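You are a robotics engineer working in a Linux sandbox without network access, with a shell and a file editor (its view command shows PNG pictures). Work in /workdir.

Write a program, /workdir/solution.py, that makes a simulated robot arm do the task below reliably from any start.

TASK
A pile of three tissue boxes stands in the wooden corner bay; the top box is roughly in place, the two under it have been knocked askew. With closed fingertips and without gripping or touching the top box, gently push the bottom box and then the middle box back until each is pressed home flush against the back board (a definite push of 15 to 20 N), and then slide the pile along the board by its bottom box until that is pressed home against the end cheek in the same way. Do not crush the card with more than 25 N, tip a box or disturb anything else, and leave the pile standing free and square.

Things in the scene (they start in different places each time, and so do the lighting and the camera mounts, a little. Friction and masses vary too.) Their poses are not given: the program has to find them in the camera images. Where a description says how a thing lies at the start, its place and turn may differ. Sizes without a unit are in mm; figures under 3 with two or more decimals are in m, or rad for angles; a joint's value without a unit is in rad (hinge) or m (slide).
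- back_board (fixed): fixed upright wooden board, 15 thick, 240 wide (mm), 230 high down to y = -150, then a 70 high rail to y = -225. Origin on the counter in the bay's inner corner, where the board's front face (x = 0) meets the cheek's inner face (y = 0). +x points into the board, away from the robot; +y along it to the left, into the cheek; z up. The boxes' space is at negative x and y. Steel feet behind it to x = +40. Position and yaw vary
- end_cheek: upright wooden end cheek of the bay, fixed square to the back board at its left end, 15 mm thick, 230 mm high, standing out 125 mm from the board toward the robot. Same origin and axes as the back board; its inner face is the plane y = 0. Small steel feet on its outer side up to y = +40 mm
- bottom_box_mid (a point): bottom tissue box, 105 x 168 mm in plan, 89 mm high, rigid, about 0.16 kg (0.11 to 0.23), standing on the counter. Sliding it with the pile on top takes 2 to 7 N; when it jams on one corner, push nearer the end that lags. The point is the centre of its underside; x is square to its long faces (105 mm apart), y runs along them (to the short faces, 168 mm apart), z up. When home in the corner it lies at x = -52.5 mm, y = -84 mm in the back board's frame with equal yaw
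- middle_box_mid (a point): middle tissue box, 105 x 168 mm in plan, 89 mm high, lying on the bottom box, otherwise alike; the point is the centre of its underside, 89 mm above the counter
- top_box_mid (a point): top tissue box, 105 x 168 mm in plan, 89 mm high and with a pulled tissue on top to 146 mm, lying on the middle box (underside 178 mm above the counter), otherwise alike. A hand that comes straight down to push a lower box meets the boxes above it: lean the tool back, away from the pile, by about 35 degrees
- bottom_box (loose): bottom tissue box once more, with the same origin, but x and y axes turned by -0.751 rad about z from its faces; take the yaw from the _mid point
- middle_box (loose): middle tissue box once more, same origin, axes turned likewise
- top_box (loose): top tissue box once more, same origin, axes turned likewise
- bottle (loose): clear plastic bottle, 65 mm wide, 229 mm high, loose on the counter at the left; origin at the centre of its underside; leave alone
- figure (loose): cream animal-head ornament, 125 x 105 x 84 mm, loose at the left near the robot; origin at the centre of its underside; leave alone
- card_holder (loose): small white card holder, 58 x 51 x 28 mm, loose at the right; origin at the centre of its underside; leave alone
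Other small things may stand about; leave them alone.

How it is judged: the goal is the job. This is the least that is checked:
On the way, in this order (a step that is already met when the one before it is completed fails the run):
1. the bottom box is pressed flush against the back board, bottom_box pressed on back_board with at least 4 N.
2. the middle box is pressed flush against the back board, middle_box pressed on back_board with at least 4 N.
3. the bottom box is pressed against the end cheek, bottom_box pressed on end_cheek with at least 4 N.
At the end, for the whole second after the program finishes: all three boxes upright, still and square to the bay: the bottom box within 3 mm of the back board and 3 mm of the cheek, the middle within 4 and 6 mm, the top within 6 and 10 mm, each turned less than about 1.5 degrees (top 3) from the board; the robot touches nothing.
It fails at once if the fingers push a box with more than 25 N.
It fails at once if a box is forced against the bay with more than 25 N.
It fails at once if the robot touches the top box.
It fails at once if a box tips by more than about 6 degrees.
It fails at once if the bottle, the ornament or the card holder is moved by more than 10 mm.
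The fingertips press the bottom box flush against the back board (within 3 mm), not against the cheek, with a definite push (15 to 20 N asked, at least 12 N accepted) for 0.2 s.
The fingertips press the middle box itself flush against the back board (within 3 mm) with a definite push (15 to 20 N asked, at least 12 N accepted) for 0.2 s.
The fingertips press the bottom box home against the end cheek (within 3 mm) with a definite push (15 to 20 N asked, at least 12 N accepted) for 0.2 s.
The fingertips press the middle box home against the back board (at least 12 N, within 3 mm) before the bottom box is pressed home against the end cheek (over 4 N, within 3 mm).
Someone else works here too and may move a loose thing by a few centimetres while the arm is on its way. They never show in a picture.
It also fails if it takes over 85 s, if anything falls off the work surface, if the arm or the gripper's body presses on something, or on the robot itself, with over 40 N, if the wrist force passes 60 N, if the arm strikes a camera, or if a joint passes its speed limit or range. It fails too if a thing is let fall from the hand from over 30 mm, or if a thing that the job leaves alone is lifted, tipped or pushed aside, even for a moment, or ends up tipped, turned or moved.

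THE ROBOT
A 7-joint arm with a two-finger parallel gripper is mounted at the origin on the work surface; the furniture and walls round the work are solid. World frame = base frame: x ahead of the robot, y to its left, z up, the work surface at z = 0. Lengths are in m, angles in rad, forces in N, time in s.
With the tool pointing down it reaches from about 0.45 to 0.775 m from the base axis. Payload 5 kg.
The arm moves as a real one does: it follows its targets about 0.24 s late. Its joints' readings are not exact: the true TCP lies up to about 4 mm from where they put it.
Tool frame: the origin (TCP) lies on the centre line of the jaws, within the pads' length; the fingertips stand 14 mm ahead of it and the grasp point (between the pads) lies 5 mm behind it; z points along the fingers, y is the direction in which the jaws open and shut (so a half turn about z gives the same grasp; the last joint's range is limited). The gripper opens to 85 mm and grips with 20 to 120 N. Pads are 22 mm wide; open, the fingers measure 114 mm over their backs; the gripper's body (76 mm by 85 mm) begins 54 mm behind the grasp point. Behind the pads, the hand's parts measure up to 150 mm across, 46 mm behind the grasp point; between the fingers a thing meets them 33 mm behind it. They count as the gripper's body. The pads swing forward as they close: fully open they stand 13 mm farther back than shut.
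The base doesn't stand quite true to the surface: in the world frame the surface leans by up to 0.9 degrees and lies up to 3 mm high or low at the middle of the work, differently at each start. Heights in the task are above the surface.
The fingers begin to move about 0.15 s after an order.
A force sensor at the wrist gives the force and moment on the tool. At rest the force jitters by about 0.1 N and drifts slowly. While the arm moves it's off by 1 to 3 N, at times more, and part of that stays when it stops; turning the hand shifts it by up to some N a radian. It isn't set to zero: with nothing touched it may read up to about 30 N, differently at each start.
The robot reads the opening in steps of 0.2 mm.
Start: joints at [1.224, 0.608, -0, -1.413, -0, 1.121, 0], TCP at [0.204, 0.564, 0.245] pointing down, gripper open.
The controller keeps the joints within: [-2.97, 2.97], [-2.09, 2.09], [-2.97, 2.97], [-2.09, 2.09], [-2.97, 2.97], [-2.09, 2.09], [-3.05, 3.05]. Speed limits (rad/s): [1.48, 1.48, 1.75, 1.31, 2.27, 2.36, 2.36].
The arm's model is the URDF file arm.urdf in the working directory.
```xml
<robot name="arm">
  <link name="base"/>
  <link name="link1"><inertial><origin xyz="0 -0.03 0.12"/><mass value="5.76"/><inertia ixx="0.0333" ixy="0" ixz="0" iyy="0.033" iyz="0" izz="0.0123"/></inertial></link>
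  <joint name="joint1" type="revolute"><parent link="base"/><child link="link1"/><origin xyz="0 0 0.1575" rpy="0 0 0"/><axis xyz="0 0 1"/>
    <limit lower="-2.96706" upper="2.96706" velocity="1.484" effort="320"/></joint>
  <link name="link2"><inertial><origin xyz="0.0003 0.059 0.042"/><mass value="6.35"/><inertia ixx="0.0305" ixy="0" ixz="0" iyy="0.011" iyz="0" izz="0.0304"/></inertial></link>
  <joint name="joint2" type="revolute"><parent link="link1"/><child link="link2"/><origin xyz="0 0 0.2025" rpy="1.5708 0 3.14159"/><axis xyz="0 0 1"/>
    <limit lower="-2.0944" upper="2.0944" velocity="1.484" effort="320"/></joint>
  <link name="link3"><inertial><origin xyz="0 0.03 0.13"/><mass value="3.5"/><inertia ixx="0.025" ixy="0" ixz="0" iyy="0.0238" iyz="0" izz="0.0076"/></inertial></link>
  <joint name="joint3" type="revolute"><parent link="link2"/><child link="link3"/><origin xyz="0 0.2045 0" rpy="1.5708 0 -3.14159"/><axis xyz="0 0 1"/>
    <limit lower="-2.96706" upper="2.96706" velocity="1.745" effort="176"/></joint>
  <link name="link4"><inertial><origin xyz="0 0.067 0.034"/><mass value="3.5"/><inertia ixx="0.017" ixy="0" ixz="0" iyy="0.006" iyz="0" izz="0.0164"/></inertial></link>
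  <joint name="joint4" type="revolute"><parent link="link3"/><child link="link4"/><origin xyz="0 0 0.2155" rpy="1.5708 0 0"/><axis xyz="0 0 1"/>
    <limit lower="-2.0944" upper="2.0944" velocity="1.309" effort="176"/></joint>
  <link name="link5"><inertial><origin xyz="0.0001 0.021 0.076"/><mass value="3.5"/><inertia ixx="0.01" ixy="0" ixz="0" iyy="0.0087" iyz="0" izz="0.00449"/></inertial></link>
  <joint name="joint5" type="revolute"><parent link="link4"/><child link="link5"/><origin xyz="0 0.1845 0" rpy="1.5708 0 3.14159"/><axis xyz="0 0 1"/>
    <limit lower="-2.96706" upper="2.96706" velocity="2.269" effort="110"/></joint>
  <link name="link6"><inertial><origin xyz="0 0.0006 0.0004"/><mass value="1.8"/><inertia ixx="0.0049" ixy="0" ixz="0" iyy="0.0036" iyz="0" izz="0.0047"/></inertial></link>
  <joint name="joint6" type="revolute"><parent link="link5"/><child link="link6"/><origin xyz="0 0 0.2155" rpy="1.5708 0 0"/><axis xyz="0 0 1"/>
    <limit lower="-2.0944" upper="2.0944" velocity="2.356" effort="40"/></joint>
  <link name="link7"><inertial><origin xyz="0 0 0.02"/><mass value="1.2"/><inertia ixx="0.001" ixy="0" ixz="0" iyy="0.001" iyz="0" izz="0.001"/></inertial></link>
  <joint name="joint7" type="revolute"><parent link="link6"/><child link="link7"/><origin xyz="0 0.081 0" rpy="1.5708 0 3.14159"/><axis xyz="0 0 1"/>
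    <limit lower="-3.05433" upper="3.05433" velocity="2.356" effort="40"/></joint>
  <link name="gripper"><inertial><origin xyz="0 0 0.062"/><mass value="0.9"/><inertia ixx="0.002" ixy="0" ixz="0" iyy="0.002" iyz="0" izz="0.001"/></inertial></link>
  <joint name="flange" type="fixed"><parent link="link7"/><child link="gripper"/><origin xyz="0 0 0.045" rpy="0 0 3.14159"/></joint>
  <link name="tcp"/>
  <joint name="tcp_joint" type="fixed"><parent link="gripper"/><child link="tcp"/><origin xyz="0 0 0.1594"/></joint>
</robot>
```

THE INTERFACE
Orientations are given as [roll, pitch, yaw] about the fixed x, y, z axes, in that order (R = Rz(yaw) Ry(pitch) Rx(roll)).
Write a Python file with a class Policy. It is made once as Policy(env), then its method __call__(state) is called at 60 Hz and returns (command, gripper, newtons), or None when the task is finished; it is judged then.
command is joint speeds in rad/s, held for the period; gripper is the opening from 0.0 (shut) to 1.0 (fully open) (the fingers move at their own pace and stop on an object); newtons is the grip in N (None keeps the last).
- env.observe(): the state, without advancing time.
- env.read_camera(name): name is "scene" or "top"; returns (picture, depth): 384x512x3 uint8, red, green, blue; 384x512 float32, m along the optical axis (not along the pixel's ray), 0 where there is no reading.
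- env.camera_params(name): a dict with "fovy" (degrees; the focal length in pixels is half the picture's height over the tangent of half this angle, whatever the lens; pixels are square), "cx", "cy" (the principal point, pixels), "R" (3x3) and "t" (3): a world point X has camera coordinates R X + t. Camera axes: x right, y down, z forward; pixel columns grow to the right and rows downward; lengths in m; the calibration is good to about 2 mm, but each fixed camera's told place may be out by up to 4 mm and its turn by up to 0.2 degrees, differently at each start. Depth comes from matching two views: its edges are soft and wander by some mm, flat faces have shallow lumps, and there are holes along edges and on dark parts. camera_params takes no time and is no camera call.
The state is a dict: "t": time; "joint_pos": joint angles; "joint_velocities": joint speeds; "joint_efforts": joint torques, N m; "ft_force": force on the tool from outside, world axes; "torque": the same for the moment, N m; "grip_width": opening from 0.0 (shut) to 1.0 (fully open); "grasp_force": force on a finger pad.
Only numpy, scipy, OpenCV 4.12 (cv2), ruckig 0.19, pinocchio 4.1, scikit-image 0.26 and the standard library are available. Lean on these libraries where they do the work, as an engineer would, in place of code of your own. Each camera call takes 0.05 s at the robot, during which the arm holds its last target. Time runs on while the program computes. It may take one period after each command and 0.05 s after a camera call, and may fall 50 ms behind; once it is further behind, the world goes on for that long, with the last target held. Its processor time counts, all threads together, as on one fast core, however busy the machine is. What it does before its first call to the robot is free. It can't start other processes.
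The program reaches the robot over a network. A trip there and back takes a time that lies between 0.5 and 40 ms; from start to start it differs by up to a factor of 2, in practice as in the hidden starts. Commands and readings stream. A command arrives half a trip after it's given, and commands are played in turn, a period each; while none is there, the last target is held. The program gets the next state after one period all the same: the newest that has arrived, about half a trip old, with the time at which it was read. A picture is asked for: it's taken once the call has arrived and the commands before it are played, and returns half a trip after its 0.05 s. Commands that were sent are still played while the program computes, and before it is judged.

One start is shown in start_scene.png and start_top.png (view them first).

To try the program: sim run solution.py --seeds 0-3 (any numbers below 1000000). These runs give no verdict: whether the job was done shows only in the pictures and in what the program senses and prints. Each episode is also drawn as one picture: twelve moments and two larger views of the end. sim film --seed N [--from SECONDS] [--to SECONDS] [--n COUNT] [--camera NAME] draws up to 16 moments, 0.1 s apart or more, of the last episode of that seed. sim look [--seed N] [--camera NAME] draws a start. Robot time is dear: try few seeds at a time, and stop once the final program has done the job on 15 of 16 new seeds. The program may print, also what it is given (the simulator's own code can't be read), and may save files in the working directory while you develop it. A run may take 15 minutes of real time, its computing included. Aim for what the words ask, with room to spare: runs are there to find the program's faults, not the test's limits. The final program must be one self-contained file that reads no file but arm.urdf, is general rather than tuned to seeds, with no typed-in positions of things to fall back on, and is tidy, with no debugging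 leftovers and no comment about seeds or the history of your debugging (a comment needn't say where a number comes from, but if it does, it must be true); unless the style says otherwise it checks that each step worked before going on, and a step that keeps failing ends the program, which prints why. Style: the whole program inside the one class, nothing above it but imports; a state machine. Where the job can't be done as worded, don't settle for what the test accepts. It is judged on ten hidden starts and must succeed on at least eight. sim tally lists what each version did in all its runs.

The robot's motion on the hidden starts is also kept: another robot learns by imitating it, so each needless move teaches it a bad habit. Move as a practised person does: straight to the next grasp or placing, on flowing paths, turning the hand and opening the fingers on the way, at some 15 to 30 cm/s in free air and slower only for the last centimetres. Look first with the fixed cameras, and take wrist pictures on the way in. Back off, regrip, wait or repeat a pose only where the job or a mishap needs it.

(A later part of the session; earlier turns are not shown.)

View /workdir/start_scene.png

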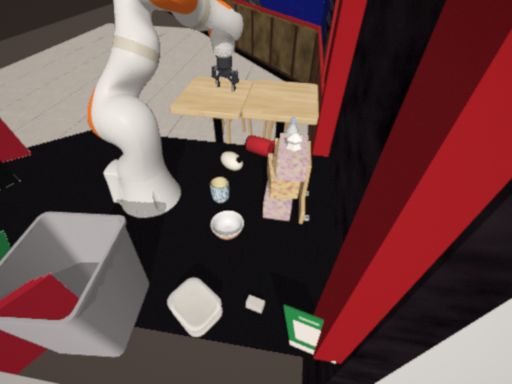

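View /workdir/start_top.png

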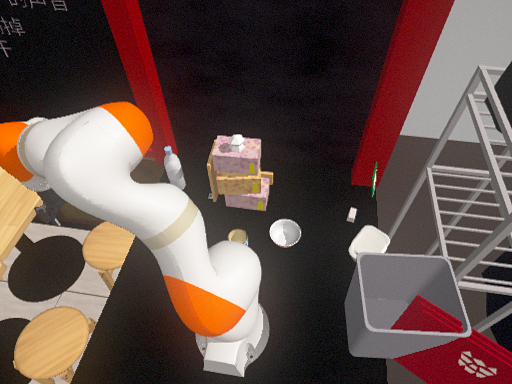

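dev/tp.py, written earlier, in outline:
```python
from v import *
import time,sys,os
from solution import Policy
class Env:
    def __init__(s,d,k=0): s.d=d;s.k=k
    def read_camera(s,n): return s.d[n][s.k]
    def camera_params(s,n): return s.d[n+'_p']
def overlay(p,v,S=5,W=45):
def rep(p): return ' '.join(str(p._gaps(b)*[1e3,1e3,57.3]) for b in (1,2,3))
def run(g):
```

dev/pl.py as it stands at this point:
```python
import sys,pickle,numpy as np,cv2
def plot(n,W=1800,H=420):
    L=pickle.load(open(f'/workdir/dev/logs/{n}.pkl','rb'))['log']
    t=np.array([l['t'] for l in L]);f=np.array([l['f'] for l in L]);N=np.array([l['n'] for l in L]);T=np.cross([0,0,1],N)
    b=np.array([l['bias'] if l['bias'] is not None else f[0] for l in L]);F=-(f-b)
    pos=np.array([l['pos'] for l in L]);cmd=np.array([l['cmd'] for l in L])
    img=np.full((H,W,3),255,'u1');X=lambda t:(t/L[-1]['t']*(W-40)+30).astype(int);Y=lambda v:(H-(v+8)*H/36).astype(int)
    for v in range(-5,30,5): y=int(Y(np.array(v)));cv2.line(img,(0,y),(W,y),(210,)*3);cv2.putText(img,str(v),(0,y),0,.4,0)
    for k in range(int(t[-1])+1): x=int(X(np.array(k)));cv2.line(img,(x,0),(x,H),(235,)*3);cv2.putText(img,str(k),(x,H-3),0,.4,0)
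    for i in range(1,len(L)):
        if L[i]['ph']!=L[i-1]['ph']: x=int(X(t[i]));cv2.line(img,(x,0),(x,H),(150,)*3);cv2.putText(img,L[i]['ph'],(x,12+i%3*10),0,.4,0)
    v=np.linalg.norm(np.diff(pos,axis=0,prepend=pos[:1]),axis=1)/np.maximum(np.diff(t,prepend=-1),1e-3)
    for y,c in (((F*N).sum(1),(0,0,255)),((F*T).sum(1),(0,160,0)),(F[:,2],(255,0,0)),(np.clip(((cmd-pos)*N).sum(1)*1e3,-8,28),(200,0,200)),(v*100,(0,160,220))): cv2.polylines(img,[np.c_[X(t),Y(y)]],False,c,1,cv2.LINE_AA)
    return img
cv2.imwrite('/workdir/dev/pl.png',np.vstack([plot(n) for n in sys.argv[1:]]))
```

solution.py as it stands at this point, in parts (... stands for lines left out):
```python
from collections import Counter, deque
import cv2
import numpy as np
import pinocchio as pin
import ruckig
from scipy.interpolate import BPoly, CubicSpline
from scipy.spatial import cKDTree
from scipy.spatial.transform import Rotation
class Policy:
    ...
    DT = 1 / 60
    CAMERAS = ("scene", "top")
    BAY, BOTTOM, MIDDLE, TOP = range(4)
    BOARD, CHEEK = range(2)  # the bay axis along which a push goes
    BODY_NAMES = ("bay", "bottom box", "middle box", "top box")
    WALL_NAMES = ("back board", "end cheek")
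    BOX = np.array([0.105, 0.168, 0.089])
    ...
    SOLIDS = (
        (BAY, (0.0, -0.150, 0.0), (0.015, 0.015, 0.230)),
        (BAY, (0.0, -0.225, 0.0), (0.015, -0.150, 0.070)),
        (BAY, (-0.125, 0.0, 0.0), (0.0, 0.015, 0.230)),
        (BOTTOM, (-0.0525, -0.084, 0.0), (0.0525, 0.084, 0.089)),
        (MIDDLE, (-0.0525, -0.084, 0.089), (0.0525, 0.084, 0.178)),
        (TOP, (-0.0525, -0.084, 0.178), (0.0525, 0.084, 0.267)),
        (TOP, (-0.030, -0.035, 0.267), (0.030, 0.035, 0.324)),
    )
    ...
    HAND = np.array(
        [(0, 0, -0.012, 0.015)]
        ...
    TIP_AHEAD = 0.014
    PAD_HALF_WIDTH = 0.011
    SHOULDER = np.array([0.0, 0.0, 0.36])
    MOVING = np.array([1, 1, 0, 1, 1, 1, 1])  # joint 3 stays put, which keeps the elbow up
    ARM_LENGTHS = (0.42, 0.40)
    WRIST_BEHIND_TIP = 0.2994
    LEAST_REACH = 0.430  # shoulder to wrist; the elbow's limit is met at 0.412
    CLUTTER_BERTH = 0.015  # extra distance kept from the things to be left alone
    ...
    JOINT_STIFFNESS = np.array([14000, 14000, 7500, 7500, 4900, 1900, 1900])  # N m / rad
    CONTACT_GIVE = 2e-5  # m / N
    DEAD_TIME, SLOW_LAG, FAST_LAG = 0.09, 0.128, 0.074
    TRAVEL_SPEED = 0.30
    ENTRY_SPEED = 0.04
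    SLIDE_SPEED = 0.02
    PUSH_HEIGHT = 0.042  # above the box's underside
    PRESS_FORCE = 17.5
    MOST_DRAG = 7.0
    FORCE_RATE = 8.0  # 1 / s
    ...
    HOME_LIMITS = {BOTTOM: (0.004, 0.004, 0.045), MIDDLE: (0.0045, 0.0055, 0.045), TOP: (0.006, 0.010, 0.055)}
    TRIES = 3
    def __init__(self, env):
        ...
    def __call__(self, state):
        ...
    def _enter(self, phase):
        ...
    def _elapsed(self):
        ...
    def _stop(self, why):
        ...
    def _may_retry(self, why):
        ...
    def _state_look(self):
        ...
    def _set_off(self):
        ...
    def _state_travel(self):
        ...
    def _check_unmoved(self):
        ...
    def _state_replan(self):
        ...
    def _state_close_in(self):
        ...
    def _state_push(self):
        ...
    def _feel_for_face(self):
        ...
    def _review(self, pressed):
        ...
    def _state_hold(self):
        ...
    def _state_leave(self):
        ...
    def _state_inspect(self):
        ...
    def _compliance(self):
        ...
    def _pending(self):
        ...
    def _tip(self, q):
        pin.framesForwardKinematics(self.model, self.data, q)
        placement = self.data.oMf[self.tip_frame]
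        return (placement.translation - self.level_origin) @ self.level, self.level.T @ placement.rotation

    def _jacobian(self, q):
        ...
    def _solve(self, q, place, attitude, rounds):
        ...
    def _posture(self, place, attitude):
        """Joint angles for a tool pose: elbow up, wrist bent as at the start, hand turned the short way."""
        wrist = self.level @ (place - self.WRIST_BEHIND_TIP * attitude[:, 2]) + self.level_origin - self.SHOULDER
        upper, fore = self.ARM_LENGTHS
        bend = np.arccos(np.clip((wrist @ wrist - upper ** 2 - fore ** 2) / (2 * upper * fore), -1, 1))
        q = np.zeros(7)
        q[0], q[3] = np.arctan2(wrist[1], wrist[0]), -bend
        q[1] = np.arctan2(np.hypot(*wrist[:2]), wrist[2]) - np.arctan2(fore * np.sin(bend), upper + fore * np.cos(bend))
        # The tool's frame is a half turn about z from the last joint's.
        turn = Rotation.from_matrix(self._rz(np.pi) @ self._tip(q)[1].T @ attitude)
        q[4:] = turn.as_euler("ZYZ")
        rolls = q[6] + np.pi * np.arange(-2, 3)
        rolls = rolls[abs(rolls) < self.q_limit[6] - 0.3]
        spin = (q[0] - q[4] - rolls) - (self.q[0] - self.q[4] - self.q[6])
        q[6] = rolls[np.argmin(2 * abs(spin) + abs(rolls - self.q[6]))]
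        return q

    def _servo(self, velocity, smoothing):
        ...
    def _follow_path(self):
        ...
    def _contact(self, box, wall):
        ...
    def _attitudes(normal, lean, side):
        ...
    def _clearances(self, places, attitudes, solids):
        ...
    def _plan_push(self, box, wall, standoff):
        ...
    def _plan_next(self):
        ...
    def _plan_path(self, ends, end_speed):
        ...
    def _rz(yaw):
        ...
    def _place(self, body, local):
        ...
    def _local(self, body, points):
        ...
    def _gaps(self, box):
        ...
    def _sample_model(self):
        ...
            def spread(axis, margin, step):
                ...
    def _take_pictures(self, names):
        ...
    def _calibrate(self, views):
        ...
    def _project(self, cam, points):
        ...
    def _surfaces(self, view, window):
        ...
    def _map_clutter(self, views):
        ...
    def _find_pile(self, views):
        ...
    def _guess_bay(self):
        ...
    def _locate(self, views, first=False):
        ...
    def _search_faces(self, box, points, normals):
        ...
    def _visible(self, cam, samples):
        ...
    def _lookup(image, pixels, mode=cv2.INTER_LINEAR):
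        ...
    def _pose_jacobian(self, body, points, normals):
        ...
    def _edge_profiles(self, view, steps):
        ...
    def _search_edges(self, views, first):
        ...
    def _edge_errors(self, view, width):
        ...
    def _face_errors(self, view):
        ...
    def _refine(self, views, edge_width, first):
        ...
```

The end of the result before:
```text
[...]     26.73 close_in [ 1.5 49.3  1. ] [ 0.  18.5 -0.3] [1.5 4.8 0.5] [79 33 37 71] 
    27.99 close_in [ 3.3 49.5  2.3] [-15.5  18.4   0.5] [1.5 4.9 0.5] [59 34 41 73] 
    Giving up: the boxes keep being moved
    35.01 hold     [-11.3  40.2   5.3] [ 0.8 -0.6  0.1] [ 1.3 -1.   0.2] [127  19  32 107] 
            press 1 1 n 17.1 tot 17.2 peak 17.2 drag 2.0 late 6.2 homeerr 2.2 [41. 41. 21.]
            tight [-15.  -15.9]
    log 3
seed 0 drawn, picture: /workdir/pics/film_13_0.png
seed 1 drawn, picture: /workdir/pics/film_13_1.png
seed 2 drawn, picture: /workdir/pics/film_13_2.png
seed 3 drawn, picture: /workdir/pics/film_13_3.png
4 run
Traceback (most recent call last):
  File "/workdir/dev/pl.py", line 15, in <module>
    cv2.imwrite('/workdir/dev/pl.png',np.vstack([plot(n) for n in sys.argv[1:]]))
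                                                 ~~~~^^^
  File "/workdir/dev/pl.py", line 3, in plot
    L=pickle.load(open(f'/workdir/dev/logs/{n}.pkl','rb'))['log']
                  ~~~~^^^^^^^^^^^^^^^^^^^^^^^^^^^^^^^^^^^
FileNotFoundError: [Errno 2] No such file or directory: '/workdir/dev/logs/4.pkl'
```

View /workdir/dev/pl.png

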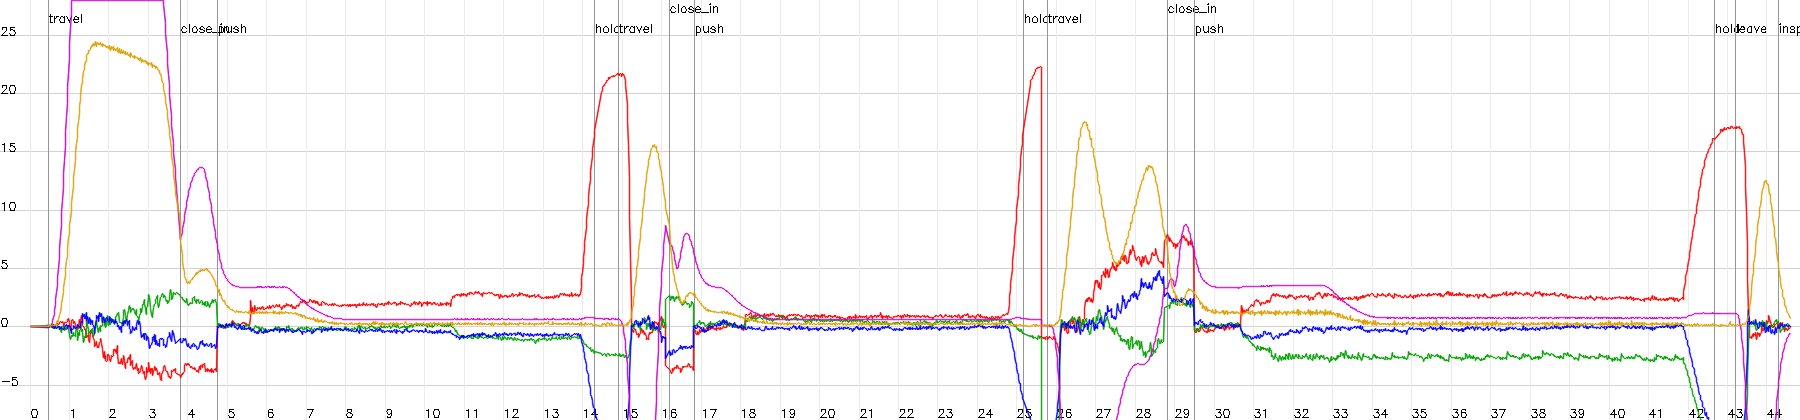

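```bash
cd /workdir; python3 dev/pl.py 1 2 3; cat > dev/ov.py <<'E'
from tp import *
def loadlog(n):
    D=pickle.load(open(f'/workdir/dev/logs/{n}.pkl','rb'));p=Policy(None);p.cams=D['cams'];p.level=D['level'];p.level_origin=D['level_origin'];return D,p
if __name__=='__main__':
  T=[]
  for n in sys.argv[1:]:
    D,p=loadlog(n)
    for l in D['looks']:
        p.pose=l['pose']
        for v in l['views']:
            im=overlay(p,v,4);cv2.putText(im,f"{n} {l['t']:.1f} {l['phase']}",(3,14),0,.5,(255,255,255));T.append(im)
  while len(T)%5:T.append(T[0]*0)
  cv2.imwrite('/workdir/dev/ov.png',np.vstack([np.hstack(T[i:i+5]) for i in range(0,len(T),5)]))
E
cd dev; python3 ov.py 3
```

View /workdir/dev/pl.png

View /workdir/dev/ov.png

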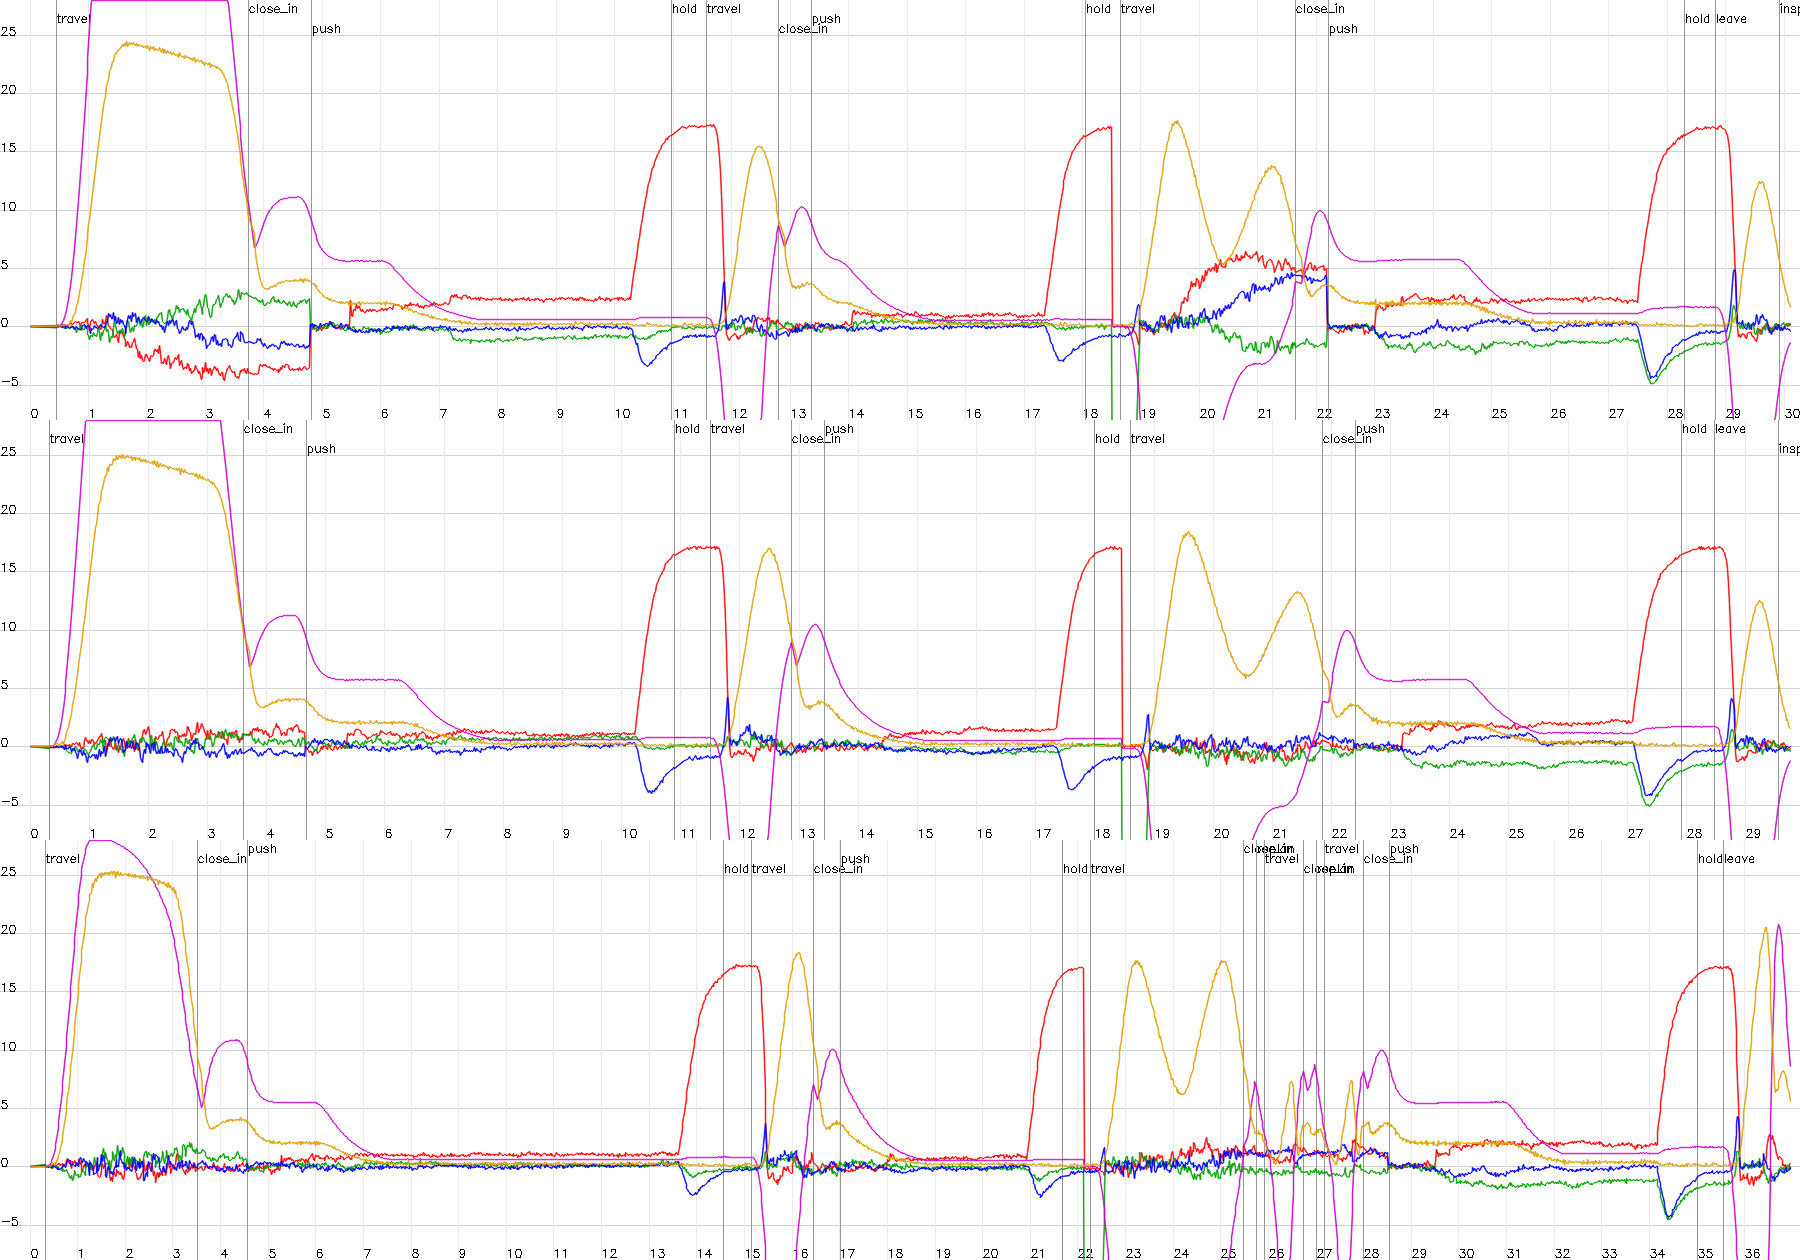

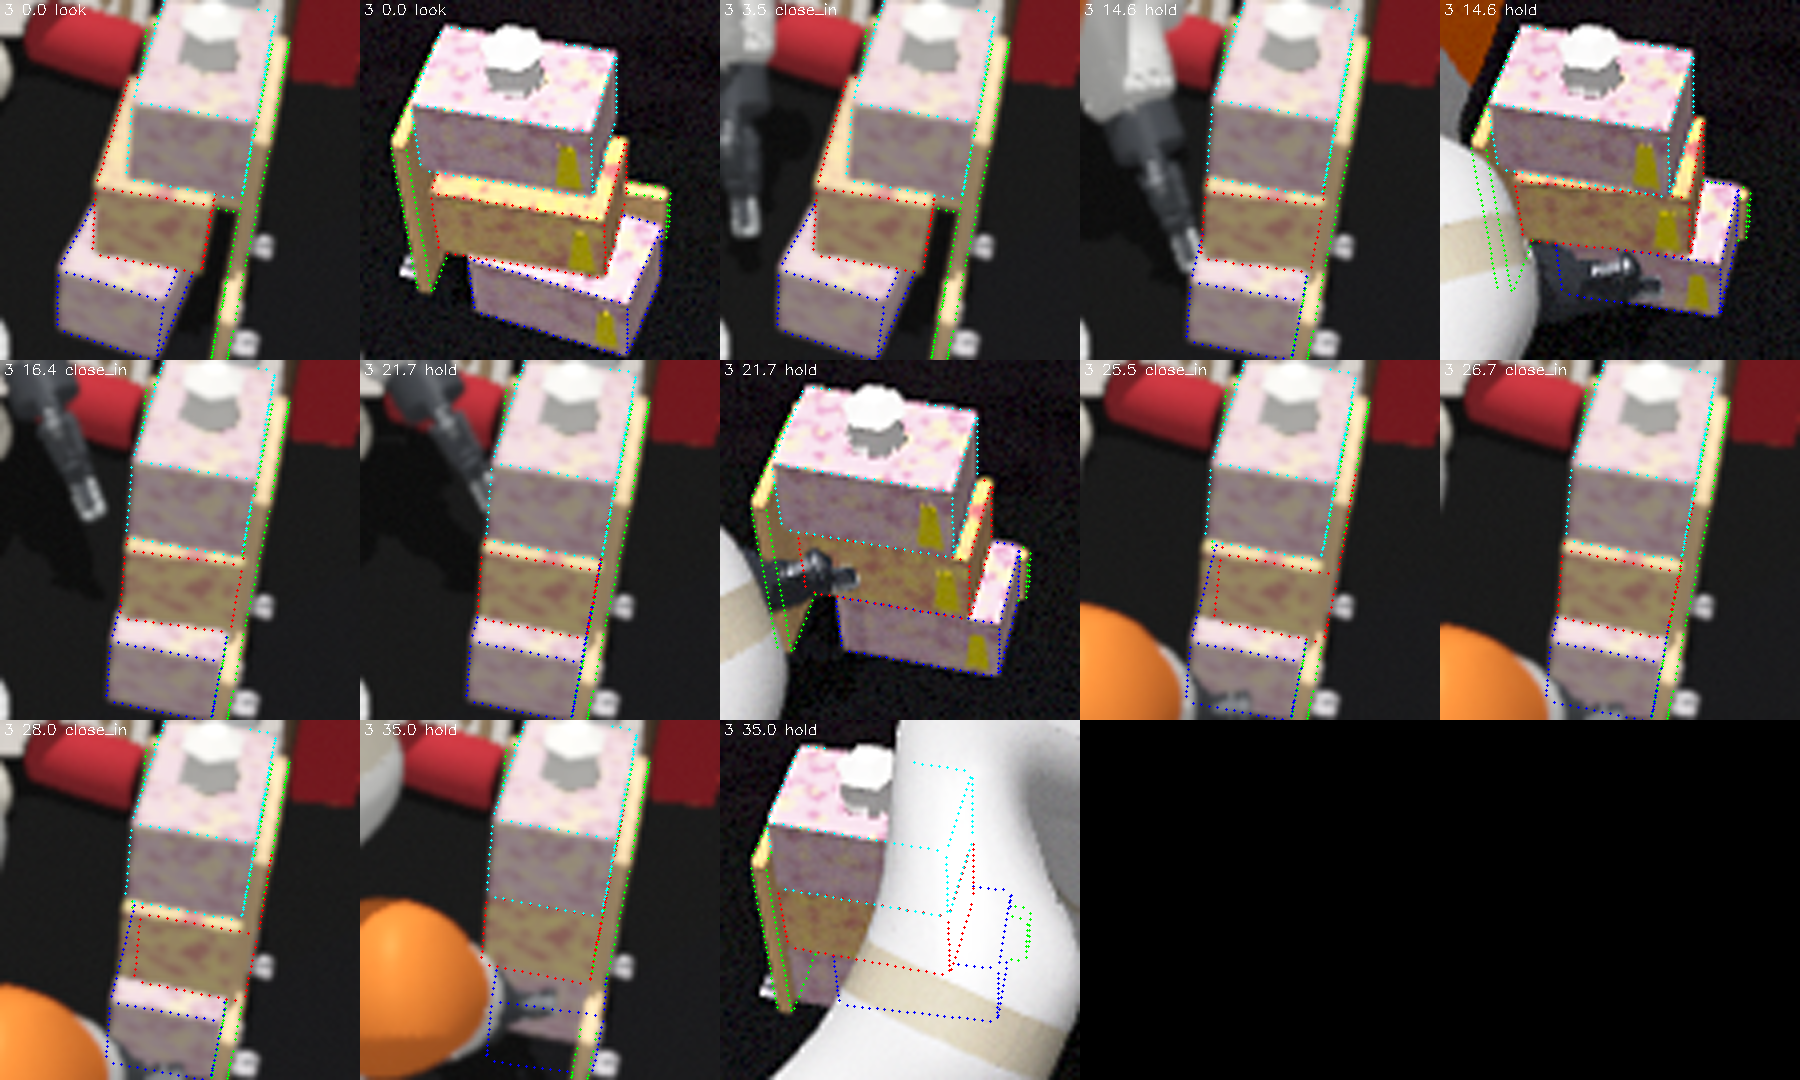

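```bash
cd /workdir/dev; cat > simf.py <<'E'
import numpy as np
DT=1/60
def run(err,K=22,Km=22,drag=2,doubt=2.5,tap=1.6,lam=8,back=8,boost=1,dead=.10,thr=3,c=3):
    t=0;x=-30.;y1=y2=x;hist=[];S=[];pk=0;Fs=[drag]*2;t0=None
    while t<12:
        xs=[h for h in hist if h[0]<=t-dead];u=xs[-1][1] if xs else -30
        y1+=(u-y1)*(1-np.exp(-DT/.128));y2+=(y1-y2)*(1-np.exp(-DT/.074))
        F=drag+max(0,K*(y2-err));pk=max(pk,F);Fs=[Fs[1],F];f=np.mean(Fs)
        p=sum(s*(.128*np.exp(-max(t-tt-.09,0)/.128)-.074*np.exp(-max(t-tt-.09,0)/.074))/.054 for tt,s in S[-60:])
        if f>drag+thr:
            e=(17.5-f)/Km-p; v=e*(lam if e>0 else back)
        else: v=max(lam*(boost*(17.5-f)/Km-p),min(tap*(-x-doubt),20))
        if abs(f-17.5)<1.2 and abs(p*Km)<2: break
        x+=v*DT;S.append((t,v*DT));hist.append((t,x));t+=DT
    return f'{pk:4.1f}/{t:3.1f}'
for kw in (dict(),dict(back=25,thr=2),dict(back=25,thr=2,boost=1.4),dict(back=25,thr=2,boost=1.4,doubt=1.5),dict(back=25,thr=2,boost=1.4,doubt=1.5,dead=.12,K=25),dict(back=25,thr=2,boost=1.4,doubt=1.5,drag=7),dict(back=25,thr=2,boost=1.4,doubt=1.5,K=10,Km=10)):
    print([run(e,**kw) for e in (1,-1,-2,-3,-4,-5,-6)],kw)
E
python3 simf.py
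cat > cus.py <<'E'
import sys,pickle,numpy as np
for n in sys.argv[1:]:
  L=pickle.load(open(f'/workdir/dev/logs/{n}.pkl','rb'))['log'];i=1
  while i<len(L):
    if L[i]['ph']=='push' and L[i-1]['ph']!='push':
        j=i
        while L[j]['ph']=='push': j+=1
        S=L[i:j];x=np.array([l['pos']@l['n'] for l in S])*1e3;x-=x[-1];f=np.array([(l['bias']-l['f'])@l['n'] for l in S])
        c=0;on=x[0]
        for a,b in zip(x,f):
            c=max(0,c+b-.3)
            if c==0:on=a
            if c>2:break
        print(n,L[i]['key'],'onset %.1f alarm %.1f'%(on,a),np.round([f[(x>k)&(x<=k+2)].mean() for k in np.arange(x[0],min(x[0]+32,-3),2)],1))
    i+=1
E
python3 cus.py 1 2 3
```

```text
['16.4/5.8', '16.5/4.6', '16.5/4.0', '16.5/3.4', '16.5/2.8', '18.4/2.3', '25.2/2.6'] {}
['16.4/5.8', '16.5/4.6', '16.5/4.0', '16.5/3.4', '16.4/2.8', '16.7/2.3', '17.7/2.0'] {'back': 25, 'thr': 2}
['16.5/4.9', '16.5/4.0', '16.5/3.6', '16.5/3.1', '16.6/2.7', '16.7/2.3', '17.7/2.0'] {'back': 25, 'thr': 2, 'boost': 1.4}
['16.4/4.5', '16.5/3.6', '16.5/3.2', '16.6/2.8', '16.7/2.3', '17.7/2.0', '18.7/1.8'] {'back': 25, 'thr': 2, 'boost': 1.4, 'doubt': 1.5}
['16.9/4.4', '16.9/3.5', '16.8/3.1', '16.6/2.7', '17.8/2.3', '18.1/2.0', '31.5/2.3'] {'back': 25, 'thr': 2, 'boost': 1.4, 'doubt': 1.5, 'dead': 0.12, 'K': 25}
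['16.4/5.1', '16.5/3.9', '16.6/3.3', '16.6/2.6', '17.8/2.2', '19.5/2.0', '30.3/2.4'] {'back': 25, 'thr': 2, 'boost': 1.4, 'doubt': 1.5, 'drag': 7}
['16.5/3.4', '16.5/3.0', '16.6/2.8', '16.6/2.6', '16.5/2.4', '16.5/2.3', '16.5/2.0'] {'back': 25, 'thr': 2, 'boost': 1.4, 'doubt': 1.5, 'K': 10, 'Km': 10}
1 (1, 0) onset -32.7 alarm -32.1 [-0.1 -0.3 -0.2 -0.2  0.1  0.1 -0.1  0.1  1.   1.6  1.4  1.4  1.4  1.4
  1.5  1.6]
1 (2, 0) onset -15.6 alarm -14.7 [-0.1  0.3  0.1 -0.  -0.2 -0.2  0.   0.2  0.7  1.1  1.1  1.   1.   1.
  0.9]
1 (1, 1) onset -49.9 alarm -49.0 [-0.1 -0.3 -0.5 -0.3 -0.1  0.   0.1 -0.2 -0.4  0.6  1.7  1.7  1.8  1.9
  2.3  2.6]
2 (1, 0) onset -39.1 alarm -38.1 [-0.4 -0.5 -0.3 -0.3 -0.  -0.1 -0.1 -0.1  0.2  1.1  1.4  1.1  0.8  1.
  1.1  1.1]
2 (2, 0) onset -7.4 alarm -6.8 [-0.  -0.   0.2 -0.2 -0.1 -0.2 -0.1 -0.1  0.   0.9  1.2  1.5]
2 (1, 1) onset -42.3 alarm -41.0 [ 0.2 -0.1  0.1  0.  -0.1 -0.1 -0.1 -0.2 -0.   0.6  1.2  1.5  1.8  1.6
  1.6  2. ]
3 (1, 0) onset -44.7 alarm -41.7 [-0.2 -0.1 -0.2 -0.  -0.1  0.  -0.4 -0.3  0.1  0.5  0.6  0.5  0.5  0.5
  0.6  0.8]
3 (2, 0) onset -8.3 alarm -7.6 [-0.2 -0.3 -0.4 -0.3 -0.3  0.  -0.  -0.1 -0.2  0.2  0.7  0.7  0.8]
3 (1, 1) onset -51.5 alarm -50.5 [-0.1  0.  -0.1  0.  -0.   0.2  0.2  0.1  0.1  0.3  0.   0.8  1.1  1.1
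  1.5  1.8]
```

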